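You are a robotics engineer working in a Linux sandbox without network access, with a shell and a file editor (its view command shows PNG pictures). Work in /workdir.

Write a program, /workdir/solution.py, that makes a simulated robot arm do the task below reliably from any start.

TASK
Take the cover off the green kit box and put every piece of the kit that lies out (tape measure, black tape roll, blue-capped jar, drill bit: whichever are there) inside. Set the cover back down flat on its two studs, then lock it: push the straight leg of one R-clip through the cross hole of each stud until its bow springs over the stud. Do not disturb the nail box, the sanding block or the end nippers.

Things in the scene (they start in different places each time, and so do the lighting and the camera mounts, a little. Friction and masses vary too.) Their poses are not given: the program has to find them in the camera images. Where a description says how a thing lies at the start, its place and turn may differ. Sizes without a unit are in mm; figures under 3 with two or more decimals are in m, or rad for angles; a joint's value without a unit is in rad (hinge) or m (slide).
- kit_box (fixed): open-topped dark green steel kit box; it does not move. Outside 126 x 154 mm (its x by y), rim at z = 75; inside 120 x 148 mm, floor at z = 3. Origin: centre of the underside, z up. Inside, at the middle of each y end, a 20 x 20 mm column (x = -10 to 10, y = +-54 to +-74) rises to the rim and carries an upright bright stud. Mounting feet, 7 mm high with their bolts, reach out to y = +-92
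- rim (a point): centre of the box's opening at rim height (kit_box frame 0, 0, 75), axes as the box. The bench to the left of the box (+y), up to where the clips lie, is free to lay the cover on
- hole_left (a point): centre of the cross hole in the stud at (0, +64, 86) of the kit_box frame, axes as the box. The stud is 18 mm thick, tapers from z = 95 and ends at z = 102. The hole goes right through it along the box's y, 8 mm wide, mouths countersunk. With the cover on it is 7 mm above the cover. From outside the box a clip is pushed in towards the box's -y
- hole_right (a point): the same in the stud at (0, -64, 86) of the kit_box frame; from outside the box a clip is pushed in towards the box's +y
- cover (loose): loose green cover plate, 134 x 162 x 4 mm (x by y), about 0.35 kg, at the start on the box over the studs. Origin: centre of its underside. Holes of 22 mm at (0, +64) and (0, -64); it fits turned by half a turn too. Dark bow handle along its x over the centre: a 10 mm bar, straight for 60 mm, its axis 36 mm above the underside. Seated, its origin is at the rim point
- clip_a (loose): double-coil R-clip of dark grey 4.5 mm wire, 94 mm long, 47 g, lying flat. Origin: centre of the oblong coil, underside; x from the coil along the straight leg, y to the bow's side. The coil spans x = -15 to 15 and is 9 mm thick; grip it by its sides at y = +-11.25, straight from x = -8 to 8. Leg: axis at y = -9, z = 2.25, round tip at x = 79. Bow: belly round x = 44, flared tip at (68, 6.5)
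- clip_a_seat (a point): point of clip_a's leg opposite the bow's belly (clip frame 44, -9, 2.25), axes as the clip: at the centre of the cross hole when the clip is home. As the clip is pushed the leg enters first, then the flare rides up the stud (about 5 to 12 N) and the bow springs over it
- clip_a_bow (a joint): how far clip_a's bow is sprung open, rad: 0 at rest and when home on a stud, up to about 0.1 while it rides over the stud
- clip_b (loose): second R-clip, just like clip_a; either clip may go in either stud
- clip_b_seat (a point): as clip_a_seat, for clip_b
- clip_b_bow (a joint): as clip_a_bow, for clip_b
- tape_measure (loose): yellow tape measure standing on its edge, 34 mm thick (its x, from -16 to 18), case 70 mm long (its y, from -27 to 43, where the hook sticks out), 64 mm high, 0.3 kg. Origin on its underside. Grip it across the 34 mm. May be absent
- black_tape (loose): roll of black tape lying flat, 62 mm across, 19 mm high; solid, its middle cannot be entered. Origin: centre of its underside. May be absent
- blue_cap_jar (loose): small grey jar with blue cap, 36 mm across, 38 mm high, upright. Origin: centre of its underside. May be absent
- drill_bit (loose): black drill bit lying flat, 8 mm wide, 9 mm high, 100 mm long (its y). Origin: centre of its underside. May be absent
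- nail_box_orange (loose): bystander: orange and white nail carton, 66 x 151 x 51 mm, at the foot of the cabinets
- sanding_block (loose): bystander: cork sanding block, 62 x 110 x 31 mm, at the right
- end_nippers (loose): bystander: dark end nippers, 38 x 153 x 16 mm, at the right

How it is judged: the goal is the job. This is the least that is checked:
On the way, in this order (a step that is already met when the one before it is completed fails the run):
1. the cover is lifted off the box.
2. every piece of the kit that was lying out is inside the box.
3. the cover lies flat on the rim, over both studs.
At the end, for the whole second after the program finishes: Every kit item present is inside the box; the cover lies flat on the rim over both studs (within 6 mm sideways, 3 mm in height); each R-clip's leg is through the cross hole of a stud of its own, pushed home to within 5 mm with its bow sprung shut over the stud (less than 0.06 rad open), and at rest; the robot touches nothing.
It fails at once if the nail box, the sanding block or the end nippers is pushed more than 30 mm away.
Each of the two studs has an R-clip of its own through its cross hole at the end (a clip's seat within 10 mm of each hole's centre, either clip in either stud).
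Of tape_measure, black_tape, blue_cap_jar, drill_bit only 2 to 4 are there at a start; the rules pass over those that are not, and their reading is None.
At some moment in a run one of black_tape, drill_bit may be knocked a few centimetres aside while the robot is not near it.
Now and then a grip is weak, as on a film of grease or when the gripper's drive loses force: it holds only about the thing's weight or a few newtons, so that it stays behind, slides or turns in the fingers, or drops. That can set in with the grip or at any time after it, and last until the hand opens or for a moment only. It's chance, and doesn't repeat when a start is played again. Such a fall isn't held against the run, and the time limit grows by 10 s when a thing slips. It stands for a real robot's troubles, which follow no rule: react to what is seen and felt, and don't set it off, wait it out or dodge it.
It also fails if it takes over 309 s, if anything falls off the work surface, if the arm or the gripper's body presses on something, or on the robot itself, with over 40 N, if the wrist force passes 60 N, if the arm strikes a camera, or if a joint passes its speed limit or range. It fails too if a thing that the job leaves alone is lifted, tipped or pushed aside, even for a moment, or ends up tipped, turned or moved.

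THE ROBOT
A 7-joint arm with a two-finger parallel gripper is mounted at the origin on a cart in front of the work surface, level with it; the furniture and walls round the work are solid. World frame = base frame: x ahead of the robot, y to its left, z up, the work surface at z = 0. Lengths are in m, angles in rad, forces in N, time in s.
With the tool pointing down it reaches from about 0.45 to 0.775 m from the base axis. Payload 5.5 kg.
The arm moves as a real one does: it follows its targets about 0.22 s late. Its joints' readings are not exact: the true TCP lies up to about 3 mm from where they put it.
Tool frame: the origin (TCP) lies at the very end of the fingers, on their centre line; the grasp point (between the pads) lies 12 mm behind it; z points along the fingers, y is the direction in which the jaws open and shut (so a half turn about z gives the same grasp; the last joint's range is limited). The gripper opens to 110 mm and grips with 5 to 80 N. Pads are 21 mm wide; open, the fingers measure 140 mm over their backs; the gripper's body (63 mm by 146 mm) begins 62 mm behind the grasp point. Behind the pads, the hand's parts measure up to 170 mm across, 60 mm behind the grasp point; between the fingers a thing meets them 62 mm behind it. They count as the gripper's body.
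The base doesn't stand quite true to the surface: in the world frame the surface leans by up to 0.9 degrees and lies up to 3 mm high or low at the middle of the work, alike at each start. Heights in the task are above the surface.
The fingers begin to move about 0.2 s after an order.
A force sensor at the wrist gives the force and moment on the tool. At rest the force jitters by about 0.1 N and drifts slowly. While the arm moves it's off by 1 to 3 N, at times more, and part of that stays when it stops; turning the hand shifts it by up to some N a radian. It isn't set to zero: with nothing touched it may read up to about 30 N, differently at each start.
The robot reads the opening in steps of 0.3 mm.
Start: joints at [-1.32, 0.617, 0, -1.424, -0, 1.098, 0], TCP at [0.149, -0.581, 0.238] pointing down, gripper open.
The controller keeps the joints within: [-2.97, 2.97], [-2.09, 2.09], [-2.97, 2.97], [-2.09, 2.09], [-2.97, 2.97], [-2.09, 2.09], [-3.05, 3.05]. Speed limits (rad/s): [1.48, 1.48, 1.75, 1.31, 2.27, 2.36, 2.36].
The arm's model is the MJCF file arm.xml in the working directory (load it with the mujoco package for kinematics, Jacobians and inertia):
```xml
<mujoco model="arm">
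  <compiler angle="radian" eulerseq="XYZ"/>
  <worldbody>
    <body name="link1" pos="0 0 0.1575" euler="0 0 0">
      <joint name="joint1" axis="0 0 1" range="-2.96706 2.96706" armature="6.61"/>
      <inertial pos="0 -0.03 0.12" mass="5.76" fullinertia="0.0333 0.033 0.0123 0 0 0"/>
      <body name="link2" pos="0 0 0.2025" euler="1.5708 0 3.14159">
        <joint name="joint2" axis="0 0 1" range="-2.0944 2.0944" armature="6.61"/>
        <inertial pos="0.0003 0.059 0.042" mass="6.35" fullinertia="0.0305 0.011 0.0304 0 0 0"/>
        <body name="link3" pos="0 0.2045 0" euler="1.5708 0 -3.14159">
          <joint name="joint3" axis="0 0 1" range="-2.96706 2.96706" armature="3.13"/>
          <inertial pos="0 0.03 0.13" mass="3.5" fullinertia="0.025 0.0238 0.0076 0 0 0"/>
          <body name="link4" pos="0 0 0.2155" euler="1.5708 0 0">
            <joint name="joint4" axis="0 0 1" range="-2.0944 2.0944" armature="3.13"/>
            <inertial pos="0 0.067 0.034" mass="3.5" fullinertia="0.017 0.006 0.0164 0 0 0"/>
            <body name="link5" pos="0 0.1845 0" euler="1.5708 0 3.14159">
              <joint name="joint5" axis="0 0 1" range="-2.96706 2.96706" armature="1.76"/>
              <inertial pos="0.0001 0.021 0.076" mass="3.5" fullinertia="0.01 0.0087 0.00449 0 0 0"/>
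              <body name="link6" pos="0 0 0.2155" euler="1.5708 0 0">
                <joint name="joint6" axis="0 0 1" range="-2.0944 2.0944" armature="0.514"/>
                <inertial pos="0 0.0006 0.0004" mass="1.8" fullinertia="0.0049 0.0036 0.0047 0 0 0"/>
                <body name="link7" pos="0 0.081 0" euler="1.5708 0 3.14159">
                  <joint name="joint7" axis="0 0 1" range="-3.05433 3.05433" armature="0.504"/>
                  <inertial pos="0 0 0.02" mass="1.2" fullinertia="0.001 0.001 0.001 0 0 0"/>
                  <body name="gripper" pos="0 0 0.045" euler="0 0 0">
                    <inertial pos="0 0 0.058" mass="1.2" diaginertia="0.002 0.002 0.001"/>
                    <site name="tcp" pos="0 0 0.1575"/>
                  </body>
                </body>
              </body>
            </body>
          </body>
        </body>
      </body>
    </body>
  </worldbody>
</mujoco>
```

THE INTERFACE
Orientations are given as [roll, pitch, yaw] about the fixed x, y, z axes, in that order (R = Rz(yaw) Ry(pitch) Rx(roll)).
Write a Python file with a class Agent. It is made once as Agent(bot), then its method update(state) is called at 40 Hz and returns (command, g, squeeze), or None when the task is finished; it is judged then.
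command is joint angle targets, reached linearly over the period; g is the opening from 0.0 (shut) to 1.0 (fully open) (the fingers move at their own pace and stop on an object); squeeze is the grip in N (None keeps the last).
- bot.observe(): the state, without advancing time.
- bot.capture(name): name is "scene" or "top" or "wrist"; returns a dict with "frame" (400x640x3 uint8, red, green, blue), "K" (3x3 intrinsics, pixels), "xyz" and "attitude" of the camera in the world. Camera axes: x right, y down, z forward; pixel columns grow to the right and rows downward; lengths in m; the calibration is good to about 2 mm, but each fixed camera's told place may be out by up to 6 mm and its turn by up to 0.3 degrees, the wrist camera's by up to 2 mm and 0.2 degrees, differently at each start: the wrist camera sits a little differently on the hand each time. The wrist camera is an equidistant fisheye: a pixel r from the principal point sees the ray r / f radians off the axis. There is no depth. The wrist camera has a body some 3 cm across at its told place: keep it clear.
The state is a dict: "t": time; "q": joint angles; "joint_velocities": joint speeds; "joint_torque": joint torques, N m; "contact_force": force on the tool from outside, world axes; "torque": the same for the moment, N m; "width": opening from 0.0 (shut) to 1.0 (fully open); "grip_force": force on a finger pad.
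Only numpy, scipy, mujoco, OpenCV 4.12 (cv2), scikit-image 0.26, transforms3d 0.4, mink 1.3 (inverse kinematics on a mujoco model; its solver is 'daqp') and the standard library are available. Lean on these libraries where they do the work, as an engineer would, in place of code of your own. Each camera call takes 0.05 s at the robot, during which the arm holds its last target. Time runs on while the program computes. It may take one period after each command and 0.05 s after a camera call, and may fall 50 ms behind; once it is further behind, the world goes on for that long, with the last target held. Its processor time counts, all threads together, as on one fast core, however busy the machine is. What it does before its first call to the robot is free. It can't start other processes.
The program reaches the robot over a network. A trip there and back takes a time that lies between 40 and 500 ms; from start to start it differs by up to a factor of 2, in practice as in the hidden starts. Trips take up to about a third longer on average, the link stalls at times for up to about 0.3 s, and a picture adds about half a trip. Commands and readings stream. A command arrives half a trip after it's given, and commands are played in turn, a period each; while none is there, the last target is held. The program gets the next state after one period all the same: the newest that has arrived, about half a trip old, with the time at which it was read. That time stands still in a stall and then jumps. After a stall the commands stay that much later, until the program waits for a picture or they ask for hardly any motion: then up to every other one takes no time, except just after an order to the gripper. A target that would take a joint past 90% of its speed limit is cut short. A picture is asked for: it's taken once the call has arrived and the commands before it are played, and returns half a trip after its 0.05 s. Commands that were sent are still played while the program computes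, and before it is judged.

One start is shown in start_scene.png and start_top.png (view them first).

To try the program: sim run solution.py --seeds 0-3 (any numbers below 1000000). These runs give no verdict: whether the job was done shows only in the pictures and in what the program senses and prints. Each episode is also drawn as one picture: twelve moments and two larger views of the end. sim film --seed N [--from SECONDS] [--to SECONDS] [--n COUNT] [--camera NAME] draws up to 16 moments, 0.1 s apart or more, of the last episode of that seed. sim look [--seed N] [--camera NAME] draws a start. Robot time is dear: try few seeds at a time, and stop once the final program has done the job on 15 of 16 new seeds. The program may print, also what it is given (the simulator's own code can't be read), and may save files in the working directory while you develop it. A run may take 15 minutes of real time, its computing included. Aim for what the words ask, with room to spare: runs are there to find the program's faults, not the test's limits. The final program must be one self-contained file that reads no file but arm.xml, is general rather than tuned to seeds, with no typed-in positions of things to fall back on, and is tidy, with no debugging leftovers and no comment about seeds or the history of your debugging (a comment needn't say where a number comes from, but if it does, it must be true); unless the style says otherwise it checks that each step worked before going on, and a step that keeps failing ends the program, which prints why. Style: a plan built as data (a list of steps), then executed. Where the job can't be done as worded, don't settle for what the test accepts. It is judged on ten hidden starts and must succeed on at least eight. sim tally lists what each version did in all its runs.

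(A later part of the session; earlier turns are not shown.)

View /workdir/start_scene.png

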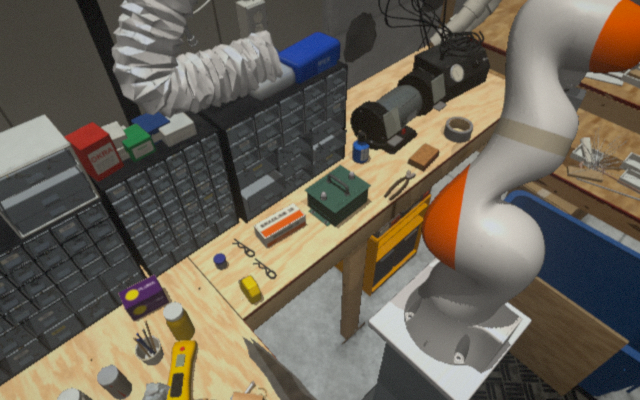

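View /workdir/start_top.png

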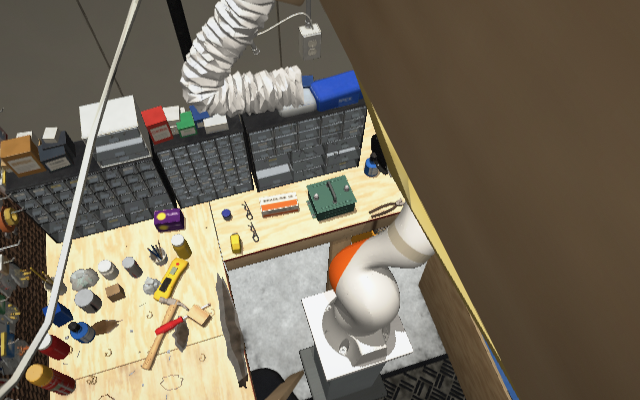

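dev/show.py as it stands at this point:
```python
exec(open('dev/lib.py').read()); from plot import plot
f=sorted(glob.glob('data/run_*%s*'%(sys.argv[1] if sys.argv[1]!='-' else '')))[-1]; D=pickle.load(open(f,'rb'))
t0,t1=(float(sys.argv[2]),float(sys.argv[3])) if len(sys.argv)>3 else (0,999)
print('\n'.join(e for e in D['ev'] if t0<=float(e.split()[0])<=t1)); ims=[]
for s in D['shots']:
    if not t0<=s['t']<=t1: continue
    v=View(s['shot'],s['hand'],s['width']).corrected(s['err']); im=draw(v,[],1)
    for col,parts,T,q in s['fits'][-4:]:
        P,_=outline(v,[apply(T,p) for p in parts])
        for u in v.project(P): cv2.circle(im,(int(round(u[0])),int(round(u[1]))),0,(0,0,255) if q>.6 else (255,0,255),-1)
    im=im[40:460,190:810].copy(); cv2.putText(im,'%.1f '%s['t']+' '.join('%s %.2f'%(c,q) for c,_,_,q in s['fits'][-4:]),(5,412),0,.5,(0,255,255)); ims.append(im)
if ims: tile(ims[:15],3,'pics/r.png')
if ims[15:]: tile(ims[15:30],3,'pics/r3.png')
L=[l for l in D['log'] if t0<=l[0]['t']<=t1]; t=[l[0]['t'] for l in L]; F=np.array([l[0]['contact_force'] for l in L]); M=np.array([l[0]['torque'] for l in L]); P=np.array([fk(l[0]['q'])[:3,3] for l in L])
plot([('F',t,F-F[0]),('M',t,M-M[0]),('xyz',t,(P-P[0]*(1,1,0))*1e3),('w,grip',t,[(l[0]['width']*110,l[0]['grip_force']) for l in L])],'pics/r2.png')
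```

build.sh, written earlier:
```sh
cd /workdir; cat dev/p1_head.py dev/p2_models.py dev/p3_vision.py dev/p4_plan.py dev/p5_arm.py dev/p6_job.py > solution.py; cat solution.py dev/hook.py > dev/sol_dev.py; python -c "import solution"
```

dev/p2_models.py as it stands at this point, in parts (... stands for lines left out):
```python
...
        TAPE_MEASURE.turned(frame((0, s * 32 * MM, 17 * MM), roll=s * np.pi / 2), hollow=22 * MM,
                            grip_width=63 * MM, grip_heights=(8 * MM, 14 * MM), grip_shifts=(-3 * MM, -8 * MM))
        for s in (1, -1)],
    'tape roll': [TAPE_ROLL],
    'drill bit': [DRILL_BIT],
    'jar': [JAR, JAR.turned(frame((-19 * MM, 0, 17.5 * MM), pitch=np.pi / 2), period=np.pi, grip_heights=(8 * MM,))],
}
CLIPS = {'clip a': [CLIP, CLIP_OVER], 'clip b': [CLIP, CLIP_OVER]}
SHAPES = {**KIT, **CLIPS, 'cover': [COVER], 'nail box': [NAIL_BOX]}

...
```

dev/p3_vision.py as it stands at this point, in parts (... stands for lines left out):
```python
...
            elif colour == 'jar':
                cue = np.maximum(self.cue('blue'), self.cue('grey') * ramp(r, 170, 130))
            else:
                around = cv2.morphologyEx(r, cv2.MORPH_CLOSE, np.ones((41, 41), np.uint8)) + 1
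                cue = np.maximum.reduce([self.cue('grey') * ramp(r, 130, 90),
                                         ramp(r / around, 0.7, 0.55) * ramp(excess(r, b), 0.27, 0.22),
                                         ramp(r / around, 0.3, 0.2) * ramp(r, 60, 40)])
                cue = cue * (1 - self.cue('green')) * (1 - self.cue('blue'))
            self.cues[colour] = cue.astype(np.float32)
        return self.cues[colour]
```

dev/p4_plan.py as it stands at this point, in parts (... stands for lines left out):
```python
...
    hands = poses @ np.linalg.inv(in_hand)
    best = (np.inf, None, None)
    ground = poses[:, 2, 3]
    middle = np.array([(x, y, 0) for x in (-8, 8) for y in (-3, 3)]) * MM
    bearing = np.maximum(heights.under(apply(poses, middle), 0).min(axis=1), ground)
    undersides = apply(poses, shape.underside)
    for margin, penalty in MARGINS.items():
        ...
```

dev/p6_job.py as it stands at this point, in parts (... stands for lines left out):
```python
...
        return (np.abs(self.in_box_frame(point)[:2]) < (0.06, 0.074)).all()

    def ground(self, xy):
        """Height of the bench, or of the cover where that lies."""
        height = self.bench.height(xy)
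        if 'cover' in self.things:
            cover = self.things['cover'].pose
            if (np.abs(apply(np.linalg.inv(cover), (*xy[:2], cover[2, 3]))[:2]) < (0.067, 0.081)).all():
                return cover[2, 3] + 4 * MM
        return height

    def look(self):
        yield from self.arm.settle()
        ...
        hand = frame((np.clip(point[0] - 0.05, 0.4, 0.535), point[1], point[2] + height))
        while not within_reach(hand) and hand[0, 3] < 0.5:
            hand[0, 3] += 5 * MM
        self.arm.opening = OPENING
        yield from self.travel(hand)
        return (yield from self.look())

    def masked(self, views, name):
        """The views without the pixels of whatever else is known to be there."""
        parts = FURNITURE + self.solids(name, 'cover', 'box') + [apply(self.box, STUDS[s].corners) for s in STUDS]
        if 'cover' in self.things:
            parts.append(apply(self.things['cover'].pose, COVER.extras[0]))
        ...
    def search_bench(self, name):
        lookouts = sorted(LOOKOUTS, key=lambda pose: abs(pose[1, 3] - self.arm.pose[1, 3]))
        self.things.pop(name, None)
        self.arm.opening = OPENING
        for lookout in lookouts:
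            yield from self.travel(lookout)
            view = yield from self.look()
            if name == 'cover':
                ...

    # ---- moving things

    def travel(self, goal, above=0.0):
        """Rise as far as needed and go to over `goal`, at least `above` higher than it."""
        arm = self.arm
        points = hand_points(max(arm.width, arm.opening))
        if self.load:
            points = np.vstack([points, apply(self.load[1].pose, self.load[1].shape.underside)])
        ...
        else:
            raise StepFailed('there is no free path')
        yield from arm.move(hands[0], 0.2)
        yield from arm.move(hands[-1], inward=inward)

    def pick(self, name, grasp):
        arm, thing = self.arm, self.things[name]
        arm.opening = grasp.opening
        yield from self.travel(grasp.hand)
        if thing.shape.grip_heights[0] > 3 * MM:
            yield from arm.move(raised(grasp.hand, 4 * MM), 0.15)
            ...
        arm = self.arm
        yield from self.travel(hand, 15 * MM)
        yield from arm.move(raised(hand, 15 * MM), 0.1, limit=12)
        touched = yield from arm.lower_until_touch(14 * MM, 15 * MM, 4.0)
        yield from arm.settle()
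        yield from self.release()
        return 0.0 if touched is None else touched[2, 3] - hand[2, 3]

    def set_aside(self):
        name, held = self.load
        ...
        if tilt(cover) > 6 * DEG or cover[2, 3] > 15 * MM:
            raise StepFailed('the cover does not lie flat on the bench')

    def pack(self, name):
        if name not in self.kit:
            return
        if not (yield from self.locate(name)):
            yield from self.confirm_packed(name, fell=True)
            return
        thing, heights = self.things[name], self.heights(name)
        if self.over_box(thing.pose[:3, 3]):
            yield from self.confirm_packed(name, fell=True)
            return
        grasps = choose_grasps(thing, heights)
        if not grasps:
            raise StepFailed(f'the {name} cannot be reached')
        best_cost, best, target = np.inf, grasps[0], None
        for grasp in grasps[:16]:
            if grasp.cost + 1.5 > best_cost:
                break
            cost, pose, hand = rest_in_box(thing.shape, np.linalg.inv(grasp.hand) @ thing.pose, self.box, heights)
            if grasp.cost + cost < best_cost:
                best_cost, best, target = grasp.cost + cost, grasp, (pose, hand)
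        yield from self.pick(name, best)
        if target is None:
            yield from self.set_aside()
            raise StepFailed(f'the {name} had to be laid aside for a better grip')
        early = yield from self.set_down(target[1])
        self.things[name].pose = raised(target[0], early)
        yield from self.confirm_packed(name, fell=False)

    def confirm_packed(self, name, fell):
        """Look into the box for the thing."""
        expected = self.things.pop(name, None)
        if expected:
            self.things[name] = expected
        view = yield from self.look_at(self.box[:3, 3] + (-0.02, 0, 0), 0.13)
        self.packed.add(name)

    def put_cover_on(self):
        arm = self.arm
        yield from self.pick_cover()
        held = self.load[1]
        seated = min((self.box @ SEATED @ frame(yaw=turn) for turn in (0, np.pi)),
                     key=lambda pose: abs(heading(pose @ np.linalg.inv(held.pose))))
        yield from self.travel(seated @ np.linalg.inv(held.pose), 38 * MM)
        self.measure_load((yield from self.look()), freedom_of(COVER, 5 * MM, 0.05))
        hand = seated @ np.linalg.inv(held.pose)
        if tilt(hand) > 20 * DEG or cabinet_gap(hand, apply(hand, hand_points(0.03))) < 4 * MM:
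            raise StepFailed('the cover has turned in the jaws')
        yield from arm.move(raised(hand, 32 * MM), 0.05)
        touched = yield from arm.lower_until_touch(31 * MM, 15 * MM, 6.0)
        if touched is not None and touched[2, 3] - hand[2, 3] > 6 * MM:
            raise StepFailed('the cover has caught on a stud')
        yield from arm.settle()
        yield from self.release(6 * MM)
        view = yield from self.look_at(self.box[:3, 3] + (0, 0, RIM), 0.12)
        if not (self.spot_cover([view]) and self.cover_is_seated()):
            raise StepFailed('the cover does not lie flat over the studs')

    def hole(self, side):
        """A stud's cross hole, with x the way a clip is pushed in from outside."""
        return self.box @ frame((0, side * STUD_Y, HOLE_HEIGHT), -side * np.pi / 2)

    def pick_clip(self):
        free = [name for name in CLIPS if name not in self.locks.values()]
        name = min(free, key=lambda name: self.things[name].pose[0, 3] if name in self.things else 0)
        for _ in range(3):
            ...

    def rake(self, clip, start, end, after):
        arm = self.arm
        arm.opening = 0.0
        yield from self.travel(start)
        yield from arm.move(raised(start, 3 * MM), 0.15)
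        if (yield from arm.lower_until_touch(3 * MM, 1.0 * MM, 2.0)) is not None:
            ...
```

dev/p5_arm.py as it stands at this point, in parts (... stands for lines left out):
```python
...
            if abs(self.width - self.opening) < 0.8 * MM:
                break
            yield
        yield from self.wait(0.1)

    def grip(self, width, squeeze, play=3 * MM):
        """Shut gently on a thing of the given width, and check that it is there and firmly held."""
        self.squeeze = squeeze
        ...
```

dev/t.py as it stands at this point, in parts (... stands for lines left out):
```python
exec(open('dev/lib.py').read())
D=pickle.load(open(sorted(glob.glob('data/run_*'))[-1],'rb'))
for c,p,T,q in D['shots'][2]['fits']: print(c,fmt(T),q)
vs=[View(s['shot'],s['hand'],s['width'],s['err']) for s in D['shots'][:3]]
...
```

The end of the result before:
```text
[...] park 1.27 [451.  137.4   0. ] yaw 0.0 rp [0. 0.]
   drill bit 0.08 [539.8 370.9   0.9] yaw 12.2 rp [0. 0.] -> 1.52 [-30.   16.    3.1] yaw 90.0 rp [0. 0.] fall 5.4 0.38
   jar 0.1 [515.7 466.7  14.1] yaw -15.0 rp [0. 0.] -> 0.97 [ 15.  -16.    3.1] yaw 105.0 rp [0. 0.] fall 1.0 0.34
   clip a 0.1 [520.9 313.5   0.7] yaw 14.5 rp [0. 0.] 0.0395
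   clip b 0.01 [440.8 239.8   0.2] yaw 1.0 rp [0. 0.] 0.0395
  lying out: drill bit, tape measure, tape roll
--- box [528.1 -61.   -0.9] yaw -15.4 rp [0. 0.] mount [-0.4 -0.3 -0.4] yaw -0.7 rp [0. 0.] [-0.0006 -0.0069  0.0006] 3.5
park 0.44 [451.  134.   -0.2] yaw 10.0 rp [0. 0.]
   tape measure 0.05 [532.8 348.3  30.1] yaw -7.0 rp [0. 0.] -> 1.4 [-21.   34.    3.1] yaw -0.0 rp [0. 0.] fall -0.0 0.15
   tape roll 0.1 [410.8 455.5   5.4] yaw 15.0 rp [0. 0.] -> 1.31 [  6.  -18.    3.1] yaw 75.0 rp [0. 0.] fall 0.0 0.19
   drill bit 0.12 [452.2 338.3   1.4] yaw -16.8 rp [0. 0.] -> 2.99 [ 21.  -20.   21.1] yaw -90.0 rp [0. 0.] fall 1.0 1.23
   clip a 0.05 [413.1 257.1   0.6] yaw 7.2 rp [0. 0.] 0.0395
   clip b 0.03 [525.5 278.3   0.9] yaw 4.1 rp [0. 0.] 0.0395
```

```bash
cd /workdir; python - <<'E'
s=open('dev/p2_models.py').read()
s=s.replace("    'drill bit': [DRILL_BIT],\n","").replace("grip_heights=(8 * MM,))],\n","grip_heights=(8 * MM,))],\n    'drill bit': [DRILL_BIT],\n")
open('dev/p2_models.py','w').write(s)
E
sh dev/build.sh; OMP_NUM_THREADS=1 python dev/dry.py | grep -E 'jar|bit' | grep -v lying; time sim run dev/sol_dev.py --seeds 1
```

```text
   jar 0.0 [417.9 341.   14.1] yaw 0.0 rp [0. 0.] -> 1.47 [  6.  -28.   21.1] yaw 90.0 rp [0. 0.] fall 0.0 0.27
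   drill bit 0.04 [416.1 425.5   1.4] yaw 5.6 rp [0. 0.] -> 3.93 [  0.  -24.   59.1] yaw 0.0 rp [0. 0.] fall 5.5 2.06
   jar 0.1 [521.7 475.2  14.5] yaw -15.0 rp [0. 0.] -> 1.46 [-15.   30.   21.1] yaw -75.0 rp [0. 0.] fall -0.0 0.3
   drill bit 1.35 [580.1 358.4   3.6] yaw 2.8 rp [  0. -16.] -> 4.43 [-6.  28.  59.1] yaw -0.0 rp [0. 0.] fall 1.0 1.79
   drill bit 0.0 [489.5 305.3   1.7] yaw -0.6 rp [0. 0.] -> 3.14 [  0.  -24.   21.1] yaw 0.0 rp [0. 0.] fall 14.4 1.38
   jar 0.1 [515.7 466.7  14.1] yaw -15.0 rp [0. 0.] -> 0.85 [-12.  -16.    3.1] yaw 105.0 rp [0. 0.] fall -0.0 0.34
   drill bit 0.08 [539.8 370.9   0.9] yaw 12.2 rp [0. 0.] -> 1.52 [27.  16.   3.1] yaw 90.0 rp [0. 0.] fall 5.4 0.17
   drill bit 0.12 [452.2 338.3   1.4] yaw -16.8 rp [0. 0.] -> 2.99 [ 21.  -20.   21.1] yaw -90.0 rp [0. 0.] fall 1.0 1.26
seed 1: stopped at 95.36 s: the force at the wrist passed 60 N (95.36 s, 2.77 s of it while the program computed)
  peaks (forces smoothed over 0.04 s; joint_speed as a share of its limit): {'wrist_N': 85.64, 'joint_speed': 0.6}
  printed:
      0.0 s  survey the bench
      lying out: drill bit, jar, tape measure, tape roll
      8.3 s  take the cover off
     25.2 s  pack the tape measure
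     38.7 s    failed: the hand has run into something
     42.0 s  pack the tape roll
     52.5 s  pack the jar
     69.6 s    failed: the hand has run into something
     74.2 s  pack the drill bit
     95.2 s    failed: the hand has run into something
seed 1 drawn, picture: /workdir/pics/film_18_1.png
1 run

real	3m57.456s
user	0m0.038s
sys	0m0.004s
```

```bash
cd /workdir; python dev/show.py -
```

View /workdir/pics/r.png

View /workdir/pics/r2.png

View /workdir/pics/film_18_1.png

```text
12.9 pick cover cost 0.0 [531.3 -38.4  96. ] yaw 0.3 rp [0. 0.] open 27
15.8   at z 96.0 width 9.9 bench [-0.6 -7.1  1. ]
17.7 in hand [  0.3   0.4 -21.5] yaw -0.4 rp [-0.4  0.3]
22.9 release cover [-116.4  140.2    2.1] yaw -30.1 rp [-0.  0.]
27.5 pick tape measure cost 0.1 [427.1 333.2  30.1] yaw 11.8 rp [0. 0.] open 51
30.5   at z 30.1 width 34.4 bench [-0.6 -7.1  1. ]
37.2 release tape measure [-21.  -34.    4.1] yaw 0.0 rp [0. 0.]
56.6 pick jar cost 0.1 [521.5 476.6  13.6] yaw -15.0 rp [0. 0.] open 53
60.8   at z 13.6 width 35.2 bench [-0.6 -7.1  1. ]
68.0 release jar [12.  16.   4.1] yaw -75.0 rp [0. 0.]
77.6 pick drill bit cost 0.3 [536.9 418.6   0.8] yaw 2.7 rp [0. 0.] open 25
87.1   at z 1.3 width 8.7 bench [-0.5 -5.3  2.1]
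```

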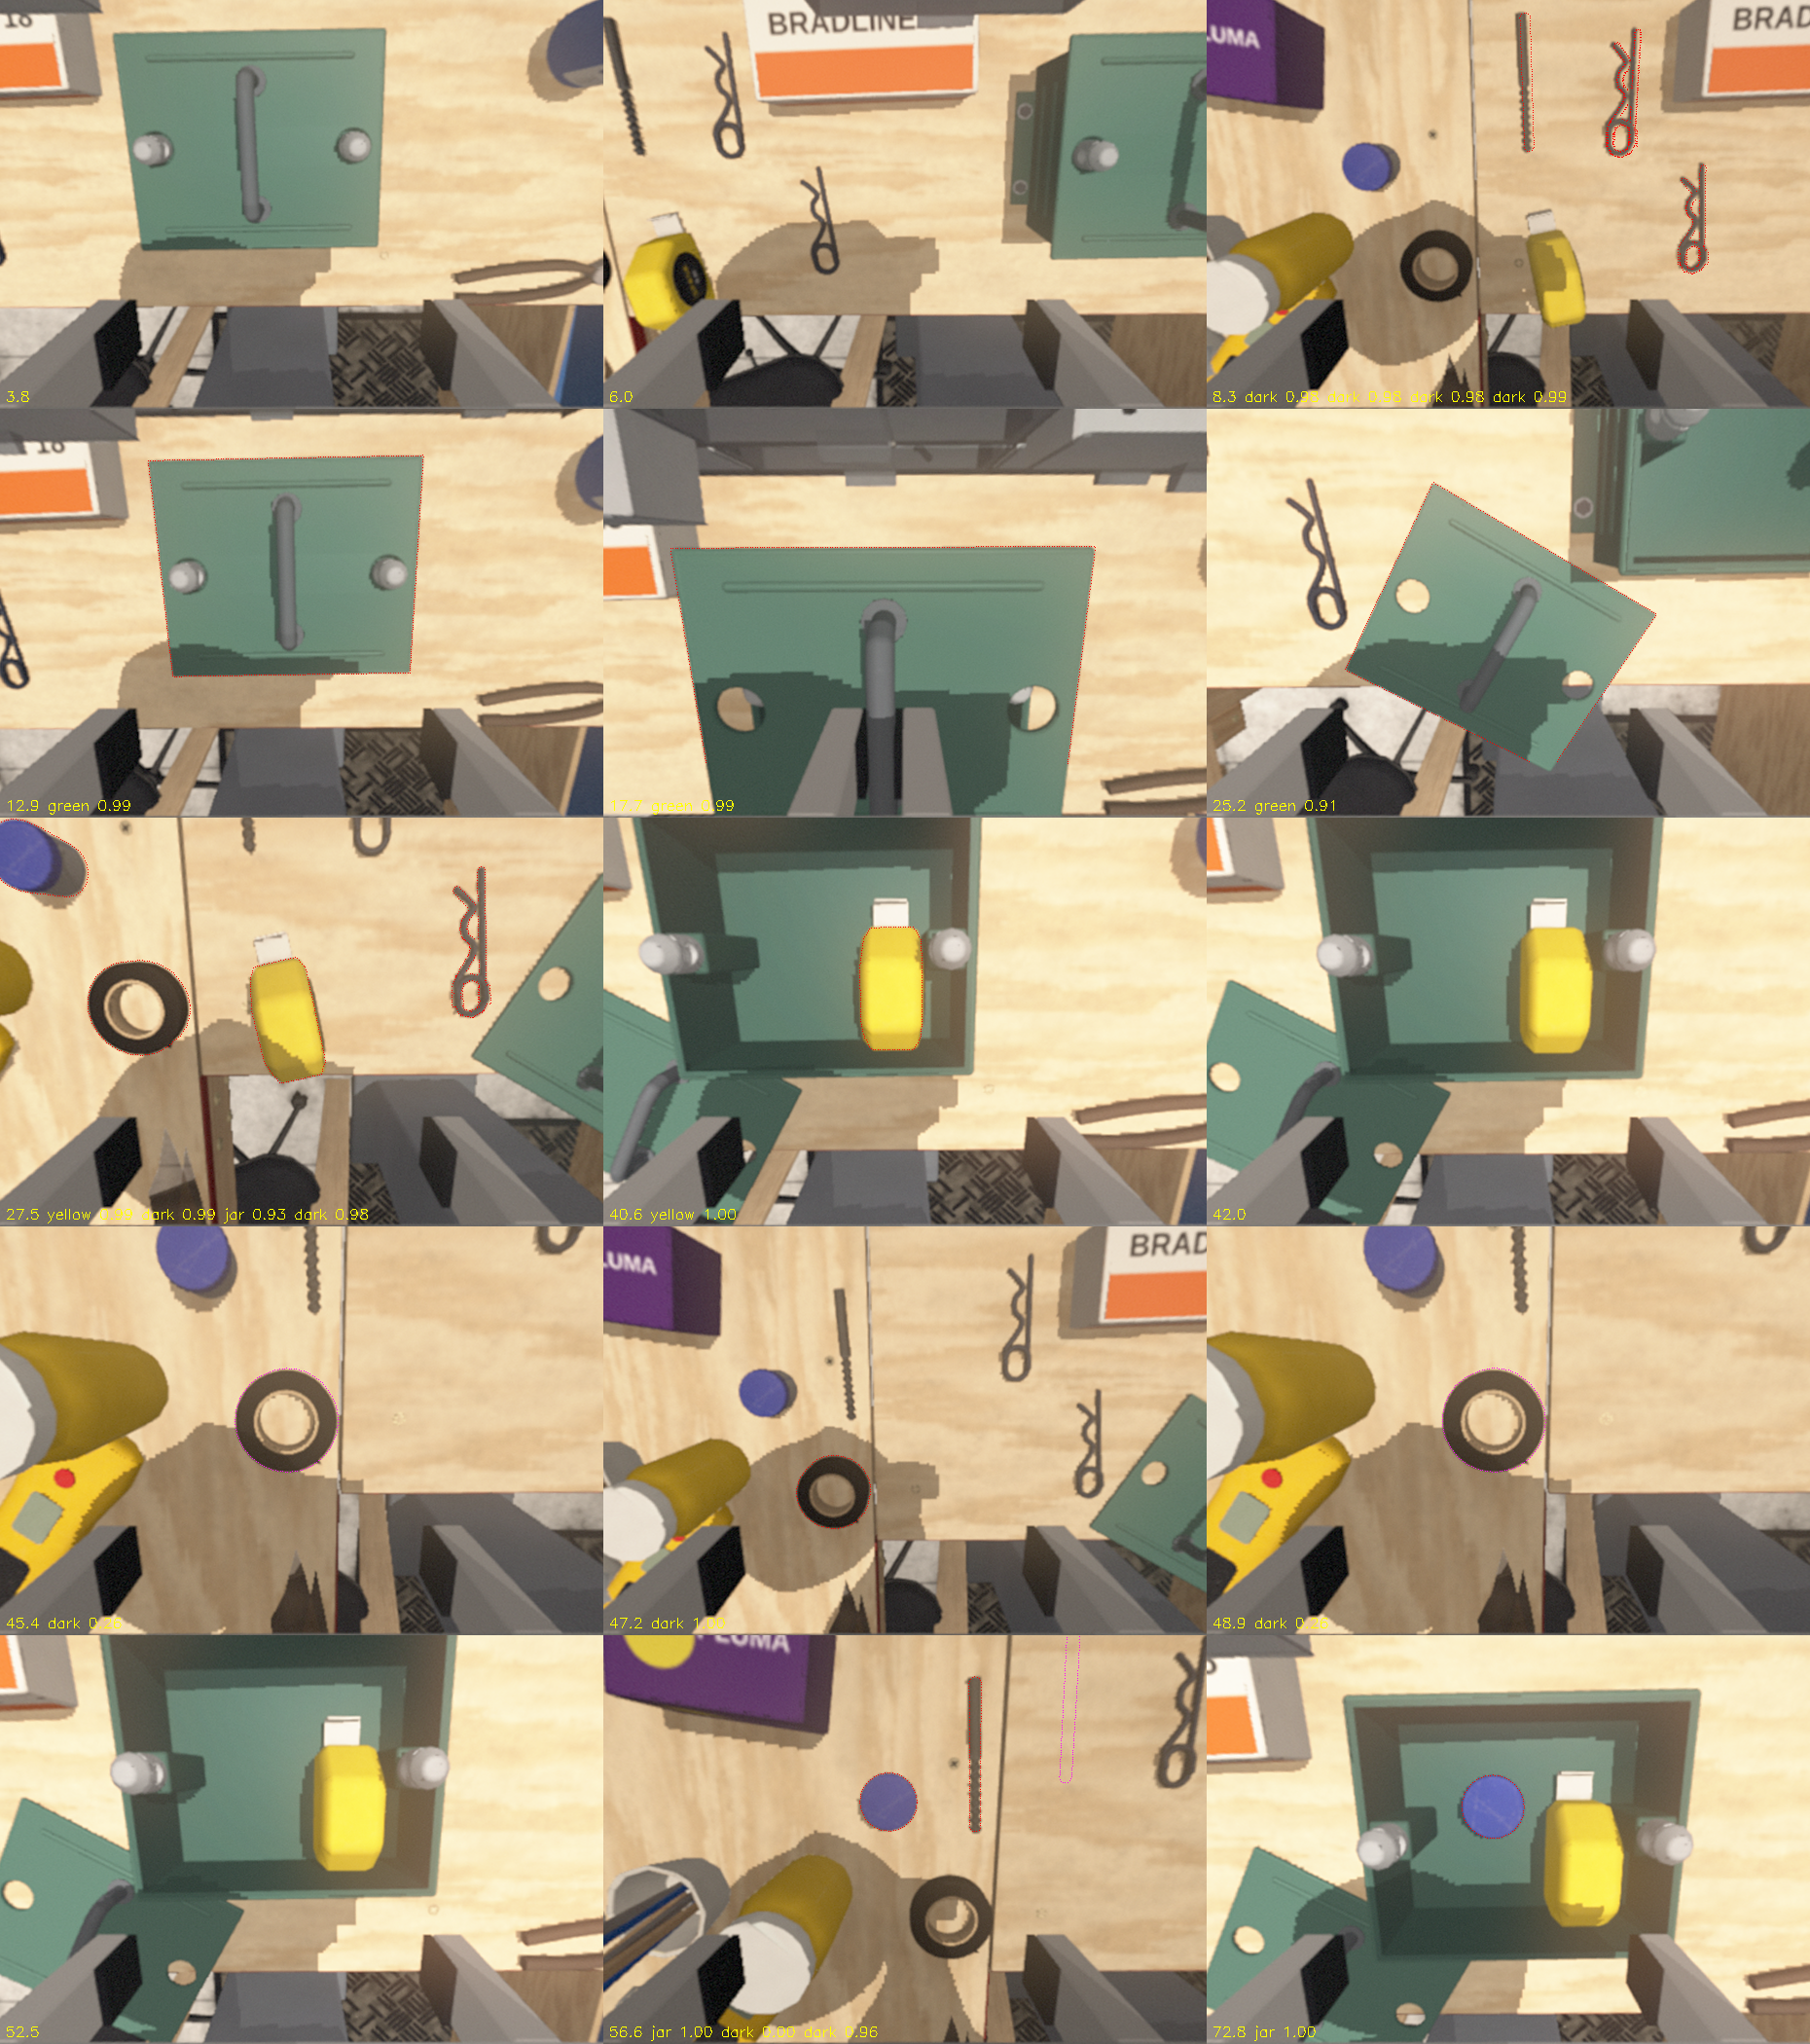

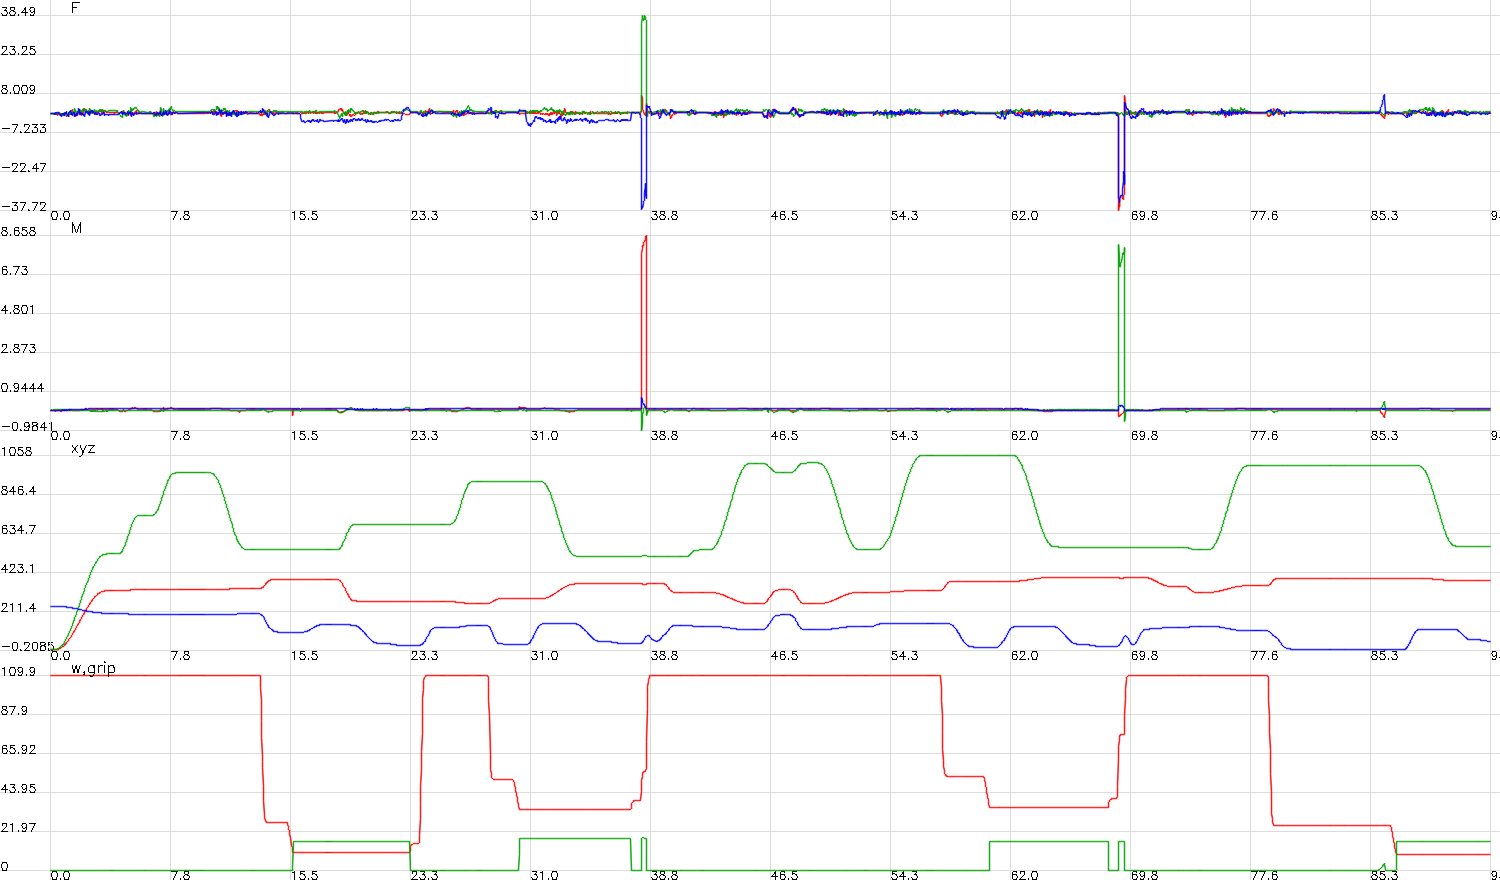

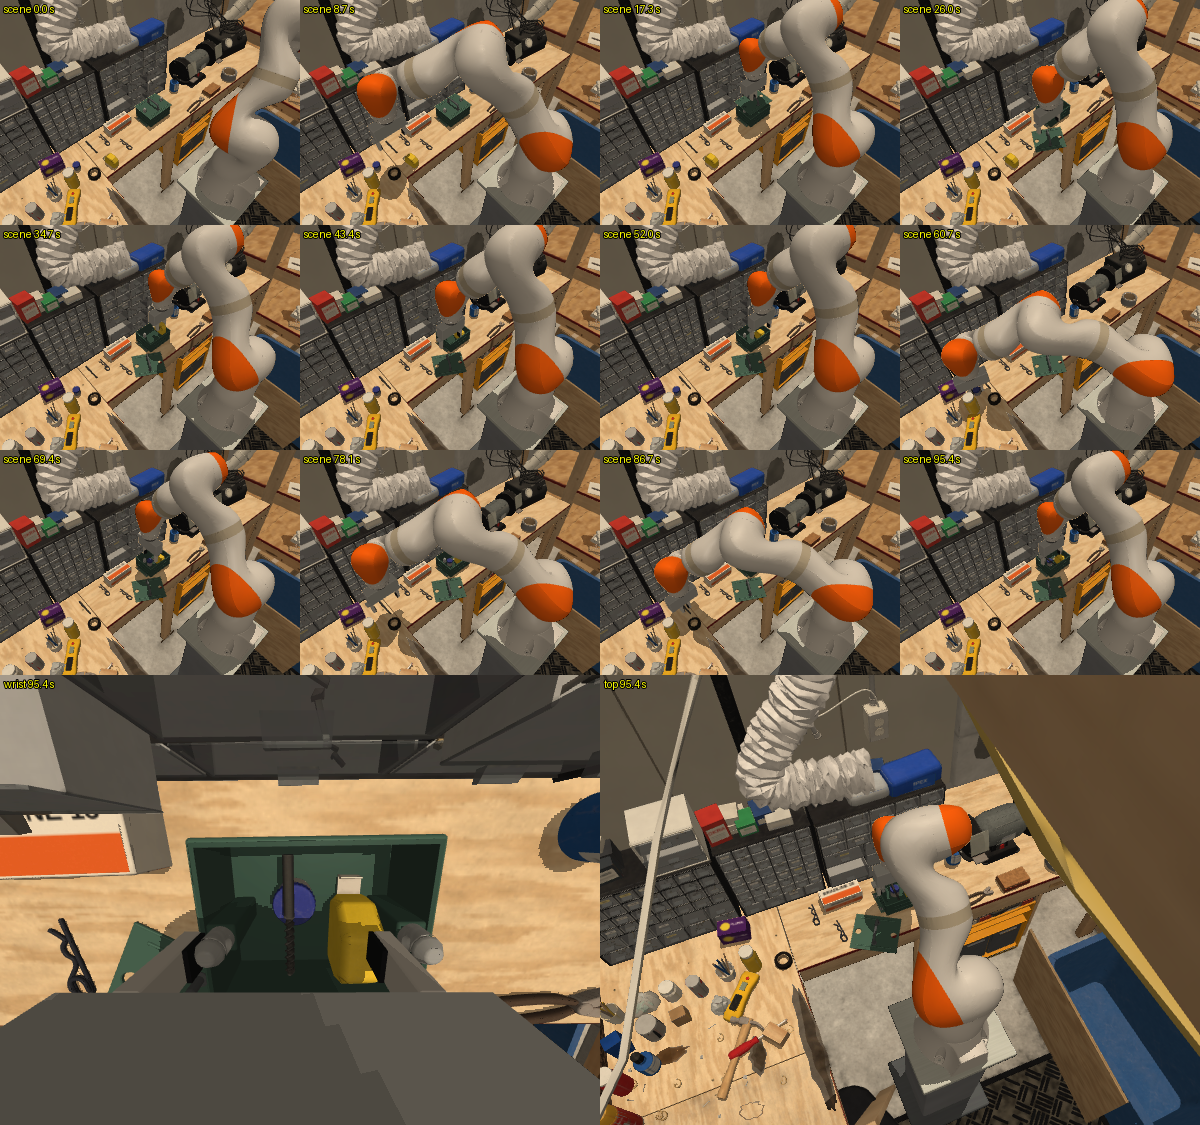

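```bash
cd /workdir; python - <<'E'
s=open('dev/p2_models.py').read()
s=s.replace("    'drill bit': [DRILL_BIT],\n","").replace("    'tape roll': [TAPE_ROLL],\n","    'tape roll': [TAPE_ROLL],\n    'drill bit': [DRILL_BIT],\n")
open('dev/p2_models.py','w').write(s)

s=open('dev/p3_vision.py').read()
a=s.index("                around = cv2.morph"); b=s.index("                cue = cue * (1 - self.cue('green'))")
s=s[:a]+"""                contrast = r / (cv2.morphologyEx(r, cv2.MORPH_CLOSE, np.ones((41, 41), np.uint8)) + 1)
                cue = np.maximum.reduce([self.cue('grey') * ramp(r, 130, 90),
                                         ramp(contrast, 0.7, 0.55) * ramp(excess(r, b), 0.24, 0.18),
                                         ramp(contrast, 0.3, 0.2) * ramp(r, 60, 40)])
                # Glare tints dark things like shadows; where nothing is plainly dark, contrast alone has to do.
                plain = cv2.dilate(ramp(cue, 0.6, 0.9), np.ones((11, 11), np.uint8))
                cue = np.maximum(cue, ramp(contrast, 0.68, 0.52) * (1 - plain))
"""+s[b:]
open('dev/p3_vision.py','w').write(s)

s=open('dev/p4_plan.py').read()
s=s.replace("""    middle = np.array([(x, y, 0) for x in (-8, 8) for y in (-3, 3)]) * MM
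    bearing = np.maximum(heights.under(apply(poses, middle), 0).min(axis=1), ground)""","""    bearing = np.maximum(heights.under(apply(poses, 0.35 * shape.underside[::4]), 0).min(axis=1), ground)""")
open('dev/p4_plan.py','w').write(s)

s=open('dev/p6_job.py').read()
s=s.replace("""        self.arm.opening = OPENING
        yield from self.travel(hand)
""","""        yield from self.travel(hand, opening=OPENING)
""").replace("""        self.arm.opening = OPENING
        for lookout in lookouts:
            yield from self.travel(lookout)""","""        for lookout in lookouts:
            yield from self.travel(lookout, opening=OPENING)""")
s=s.replace('''def travel(self, goal, above=0.0):
        """Rise as far as needed and go to over `goal`, at least `above` higher than it."""
        arm = self.arm
        points = hand_points(max(arm.width, arm.opening))''','''def travel(self, goal, above=0.0, opening=None):
        """Rise clear, set the opening, and go to over `goal`, at least `above` higher than it."""
        arm = self.arm
        points = hand_points(arm.width)
        if opening is not None:
            points = np.vstack([points, hand_points(opening), hand_points((opening + arm.width) / 2)])''')
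s=s.replace("""        yield from arm.move(hands[-1], inward=inward)
""","""        if opening is not None:
            arm.opening = opening
        yield from arm.move(hands[-1], inward=inward)
        if opening is not None:
            yield from arm.open(opening)
""")
s=s.replace("""        arm.opening = grasp.opening
        yield from self.travel(grasp.hand)""","""        yield from self.travel(grasp.hand, opening=grasp.opening)""")
s=s.replace("""        arm.opening = 0.0
        yield from self.travel(start)""","""        yield from self.travel(start, opening=0.0)""")
s=s.replace('''        """Height of the bench, or of the cover where that lies."""''','''        """Height of the cover where that lies, else of the box's floor or the bench."""''')
s=s.replace("""        height = self.bench.height(xy)
        if 'cover' in self.things:""","""        if 'cover' in self.things:""").replace("""                return cover[2, 3] + 4 * MM
        return height
""","""                return cover[2, 3] + 4 * MM
        return self.box[2, 3] + 3 * MM if self.over_box((*xy[:2], 0)) else self.bench.height(xy)
""")
a=s.index("    def pack(self"); b=s.index("    def put_cover_on")
s=s[:a]+'''    def pack(self, name):
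        if name not in self.kit:
            return
        let_go_over_box = name in self.things and self.over_box(self.things[name].pose[:3, 3])
        if let_go_over_box and (yield from self.spot_in_box(name)):
            if self.lies_well(name):
                self.packed.add(name)
                return
        elif not (yield from self.locate(name)):
            if not ((yield from self.spot_in_box(name)) or let_go_over_box):
                raise StepFailed(f'the {name} is not seen')
            self.packed.add(name)
            return
        thing, heights = self.things[name], self.heights(name)
        grasps = choose_grasps(thing, heights)
        if not grasps:
            raise StepFailed(f'the {name} cannot be reached')
        best_cost, best, target = np.inf, grasps[0], None
        for grasp in grasps[:16]:
            if grasp.cost + 1.5 > best_cost:
                break
            cost, pose, hand = rest_in_box(thing.shape, np.linalg.inv(grasp.hand) @ thing.pose, self.box, heights)
            if grasp.cost + cost < best_cost:
                best_cost, best, target = grasp.cost + cost, grasp, (pose, hand)
        yield from self.pick(name, best)
        if target is None:
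            yield from self.set_aside()
            raise StepFailed(f'the {name} had to be laid aside for a better grip')
        yield from self.set_down(target[1])
        self.things[name].pose = target[0]
        # It was in the jaws until they opened inside the box, so it is there even if it is hidden.
        if (yield from self.spot_in_box(name)) and not self.lies_well(name):
            raise StepFailed(f'the {name} lies badly in the box')
        self.packed.add(name)

    def spot_in_box(self, name):
        """Look into the box and bring a thing's pose up to date. Returns whether it is seen."""
        view = yield from self.look_at(self.box[:3, 3], 0.13)
        taller = [other for other in self.packed & set(self.things) if self.things[other].shape.height > 0.03]
        view = view.without([part for other in taller for part in self.things[other].solids()]
                            + [apply(self.box, stud.corners) for stud in STUDS.values()])
        thing = self.things.get(name)
        if thing:
            pose, support = fit([view], thing.shape, thing.pose, freedom_of(thing.shape, 2 * MM, 0.03))
            if support > GOOD_FIT:
                thing.pose = pose
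                return True
        for rise in (3 * MM, 22 * MM):
            thing = find([view], KIT[name], around(self.box[:2, 3], 0.07), lambda xy: self.box[2, 3] + rise)
            if thing and self.over_box(thing.pose[:3, 3]):
                self.things[name] = thing
                return True
        return False

    def lies_well(self, name):
        """Whether a thing in the box is below the rim and leaves room for what is still to come."""
        thing = self.things[name]
        below_rim = self.in_box_frame(np.vstack(thing.solids()))[:, 2].max() < RIM - 1 * MM
        in_the_way = (thing.shape is TAPE_MEASURE and 'tape roll' in self.kit
                      and np.abs(self.in_box_frame(thing.solids()[0])[:, 1]).min() < 9 * MM)
        return below_rim and not in_the_way

'''+s[b:]
s=s.replace("""        touched = yield from arm.lower_until_touch(14 * MM, 15 * MM, 4.0)
        yield from arm.settle()
        yield from self.release()
        return 0.0 if touched is None else touched[2, 3] - hand[2, 3]
""","""        yield from arm.lower_until_touch(14 * MM, 15 * MM, 4.0)
        yield from self.release()
""")
open('dev/p6_job.py','w').write(s)
s=open('dev/p5_arm.py').read()
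s=s.replace("""            yield
        yield from self.wait(0.1)
""","""            yield
""")
open('dev/p5_arm.py','w').write(s)
E
sh dev/build.sh; OMP_NUM_THREADS=1 python dev/dry.py | grep -E 'jar|bit|NONE'
cat > dev/t.py <<'E'
exec(open('dev/lib.py').read())
D=pickle.load(open(sorted(glob.glob('data/run_*'))[-1],'rb')); ims=[]
for s in [D['shots'][i] for i in (2,9,13,-1)]: ims.append(View(s['shot'],s['hand'],s['width']))
R=runs(); ims+=[V(R[0]['low']),V(R[5]['items'])]
tile([(v.cue('dark')*255).astype('u1')[:400,100:900] for v in ims],2,'pics/r.png')
E
python dev/t.py
```

View /workdir/pics/r.png

```text
  lying out: drill bit, jar, tape measure, tape roll
   drill bit 0.04 [416.  425.7   1.4] yaw 5.6 rp [0. 0.] -> 2.45 [ 27.  -16.   21.1] yaw 90.0 rp [0. 0.] fall 5.5 0.37
   jar 0.0 [417.9 341.   14.1] yaw 0.0 rp [0. 0.] -> 1.59 [-15.  -28.   21.1] yaw 90.0 rp [0. 0.] fall 1.0 0.26
  lying out: drill bit, jar, tape measure, tape roll
   drill bit 1.65 [570.  357.9   3.7] yaw 2.6 rp [  0. -16.] -> 2.14 [ 0.  22.  21.1] yaw -0.0 rp [0. 0.] fall 6.3 0.63
   jar 0.1 [521.7 475.2  14.5] yaw -15.0 rp [0. 0.] -> 3.55 [-30.   30.   29.1] yaw 15.0 rp [0. 0.] fall -0.0 1.65
  lying out: drill bit, tape measure, tape roll
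   drill bit 0.0 [489.5 305.3   1.7] yaw -0.6 rp [0. 0.] -> 3.14 [  0.  -24.   21.1] yaw 0.0 rp [0. 0.] fall 14.4 1.32
  lying out: drill bit, jar
   drill bit 0.08 [539.8 371.    1. ] yaw 12.1 rp [0. 0.] -> 1.52 [-30.   16.    3.1] yaw 90.0 rp [0. 0.] fall 5.4 0.39
   jar 0.1 [515.7 466.7  14.1] yaw -15.0 rp [0. 0.] -> 0.97 [ 15.  -16.    3.1] yaw 105.0 rp [0. 0.] fall 1.0 0.31
  lying out: drill bit, tape measure, tape roll
   drill bit 0.12 [452.2 338.4   1.4] yaw -16.9 rp [0. 0.] -> 2.99 [ 21.  -20.   21.1] yaw -90.0 rp [0. 0.] fall 1.0 1.17
```

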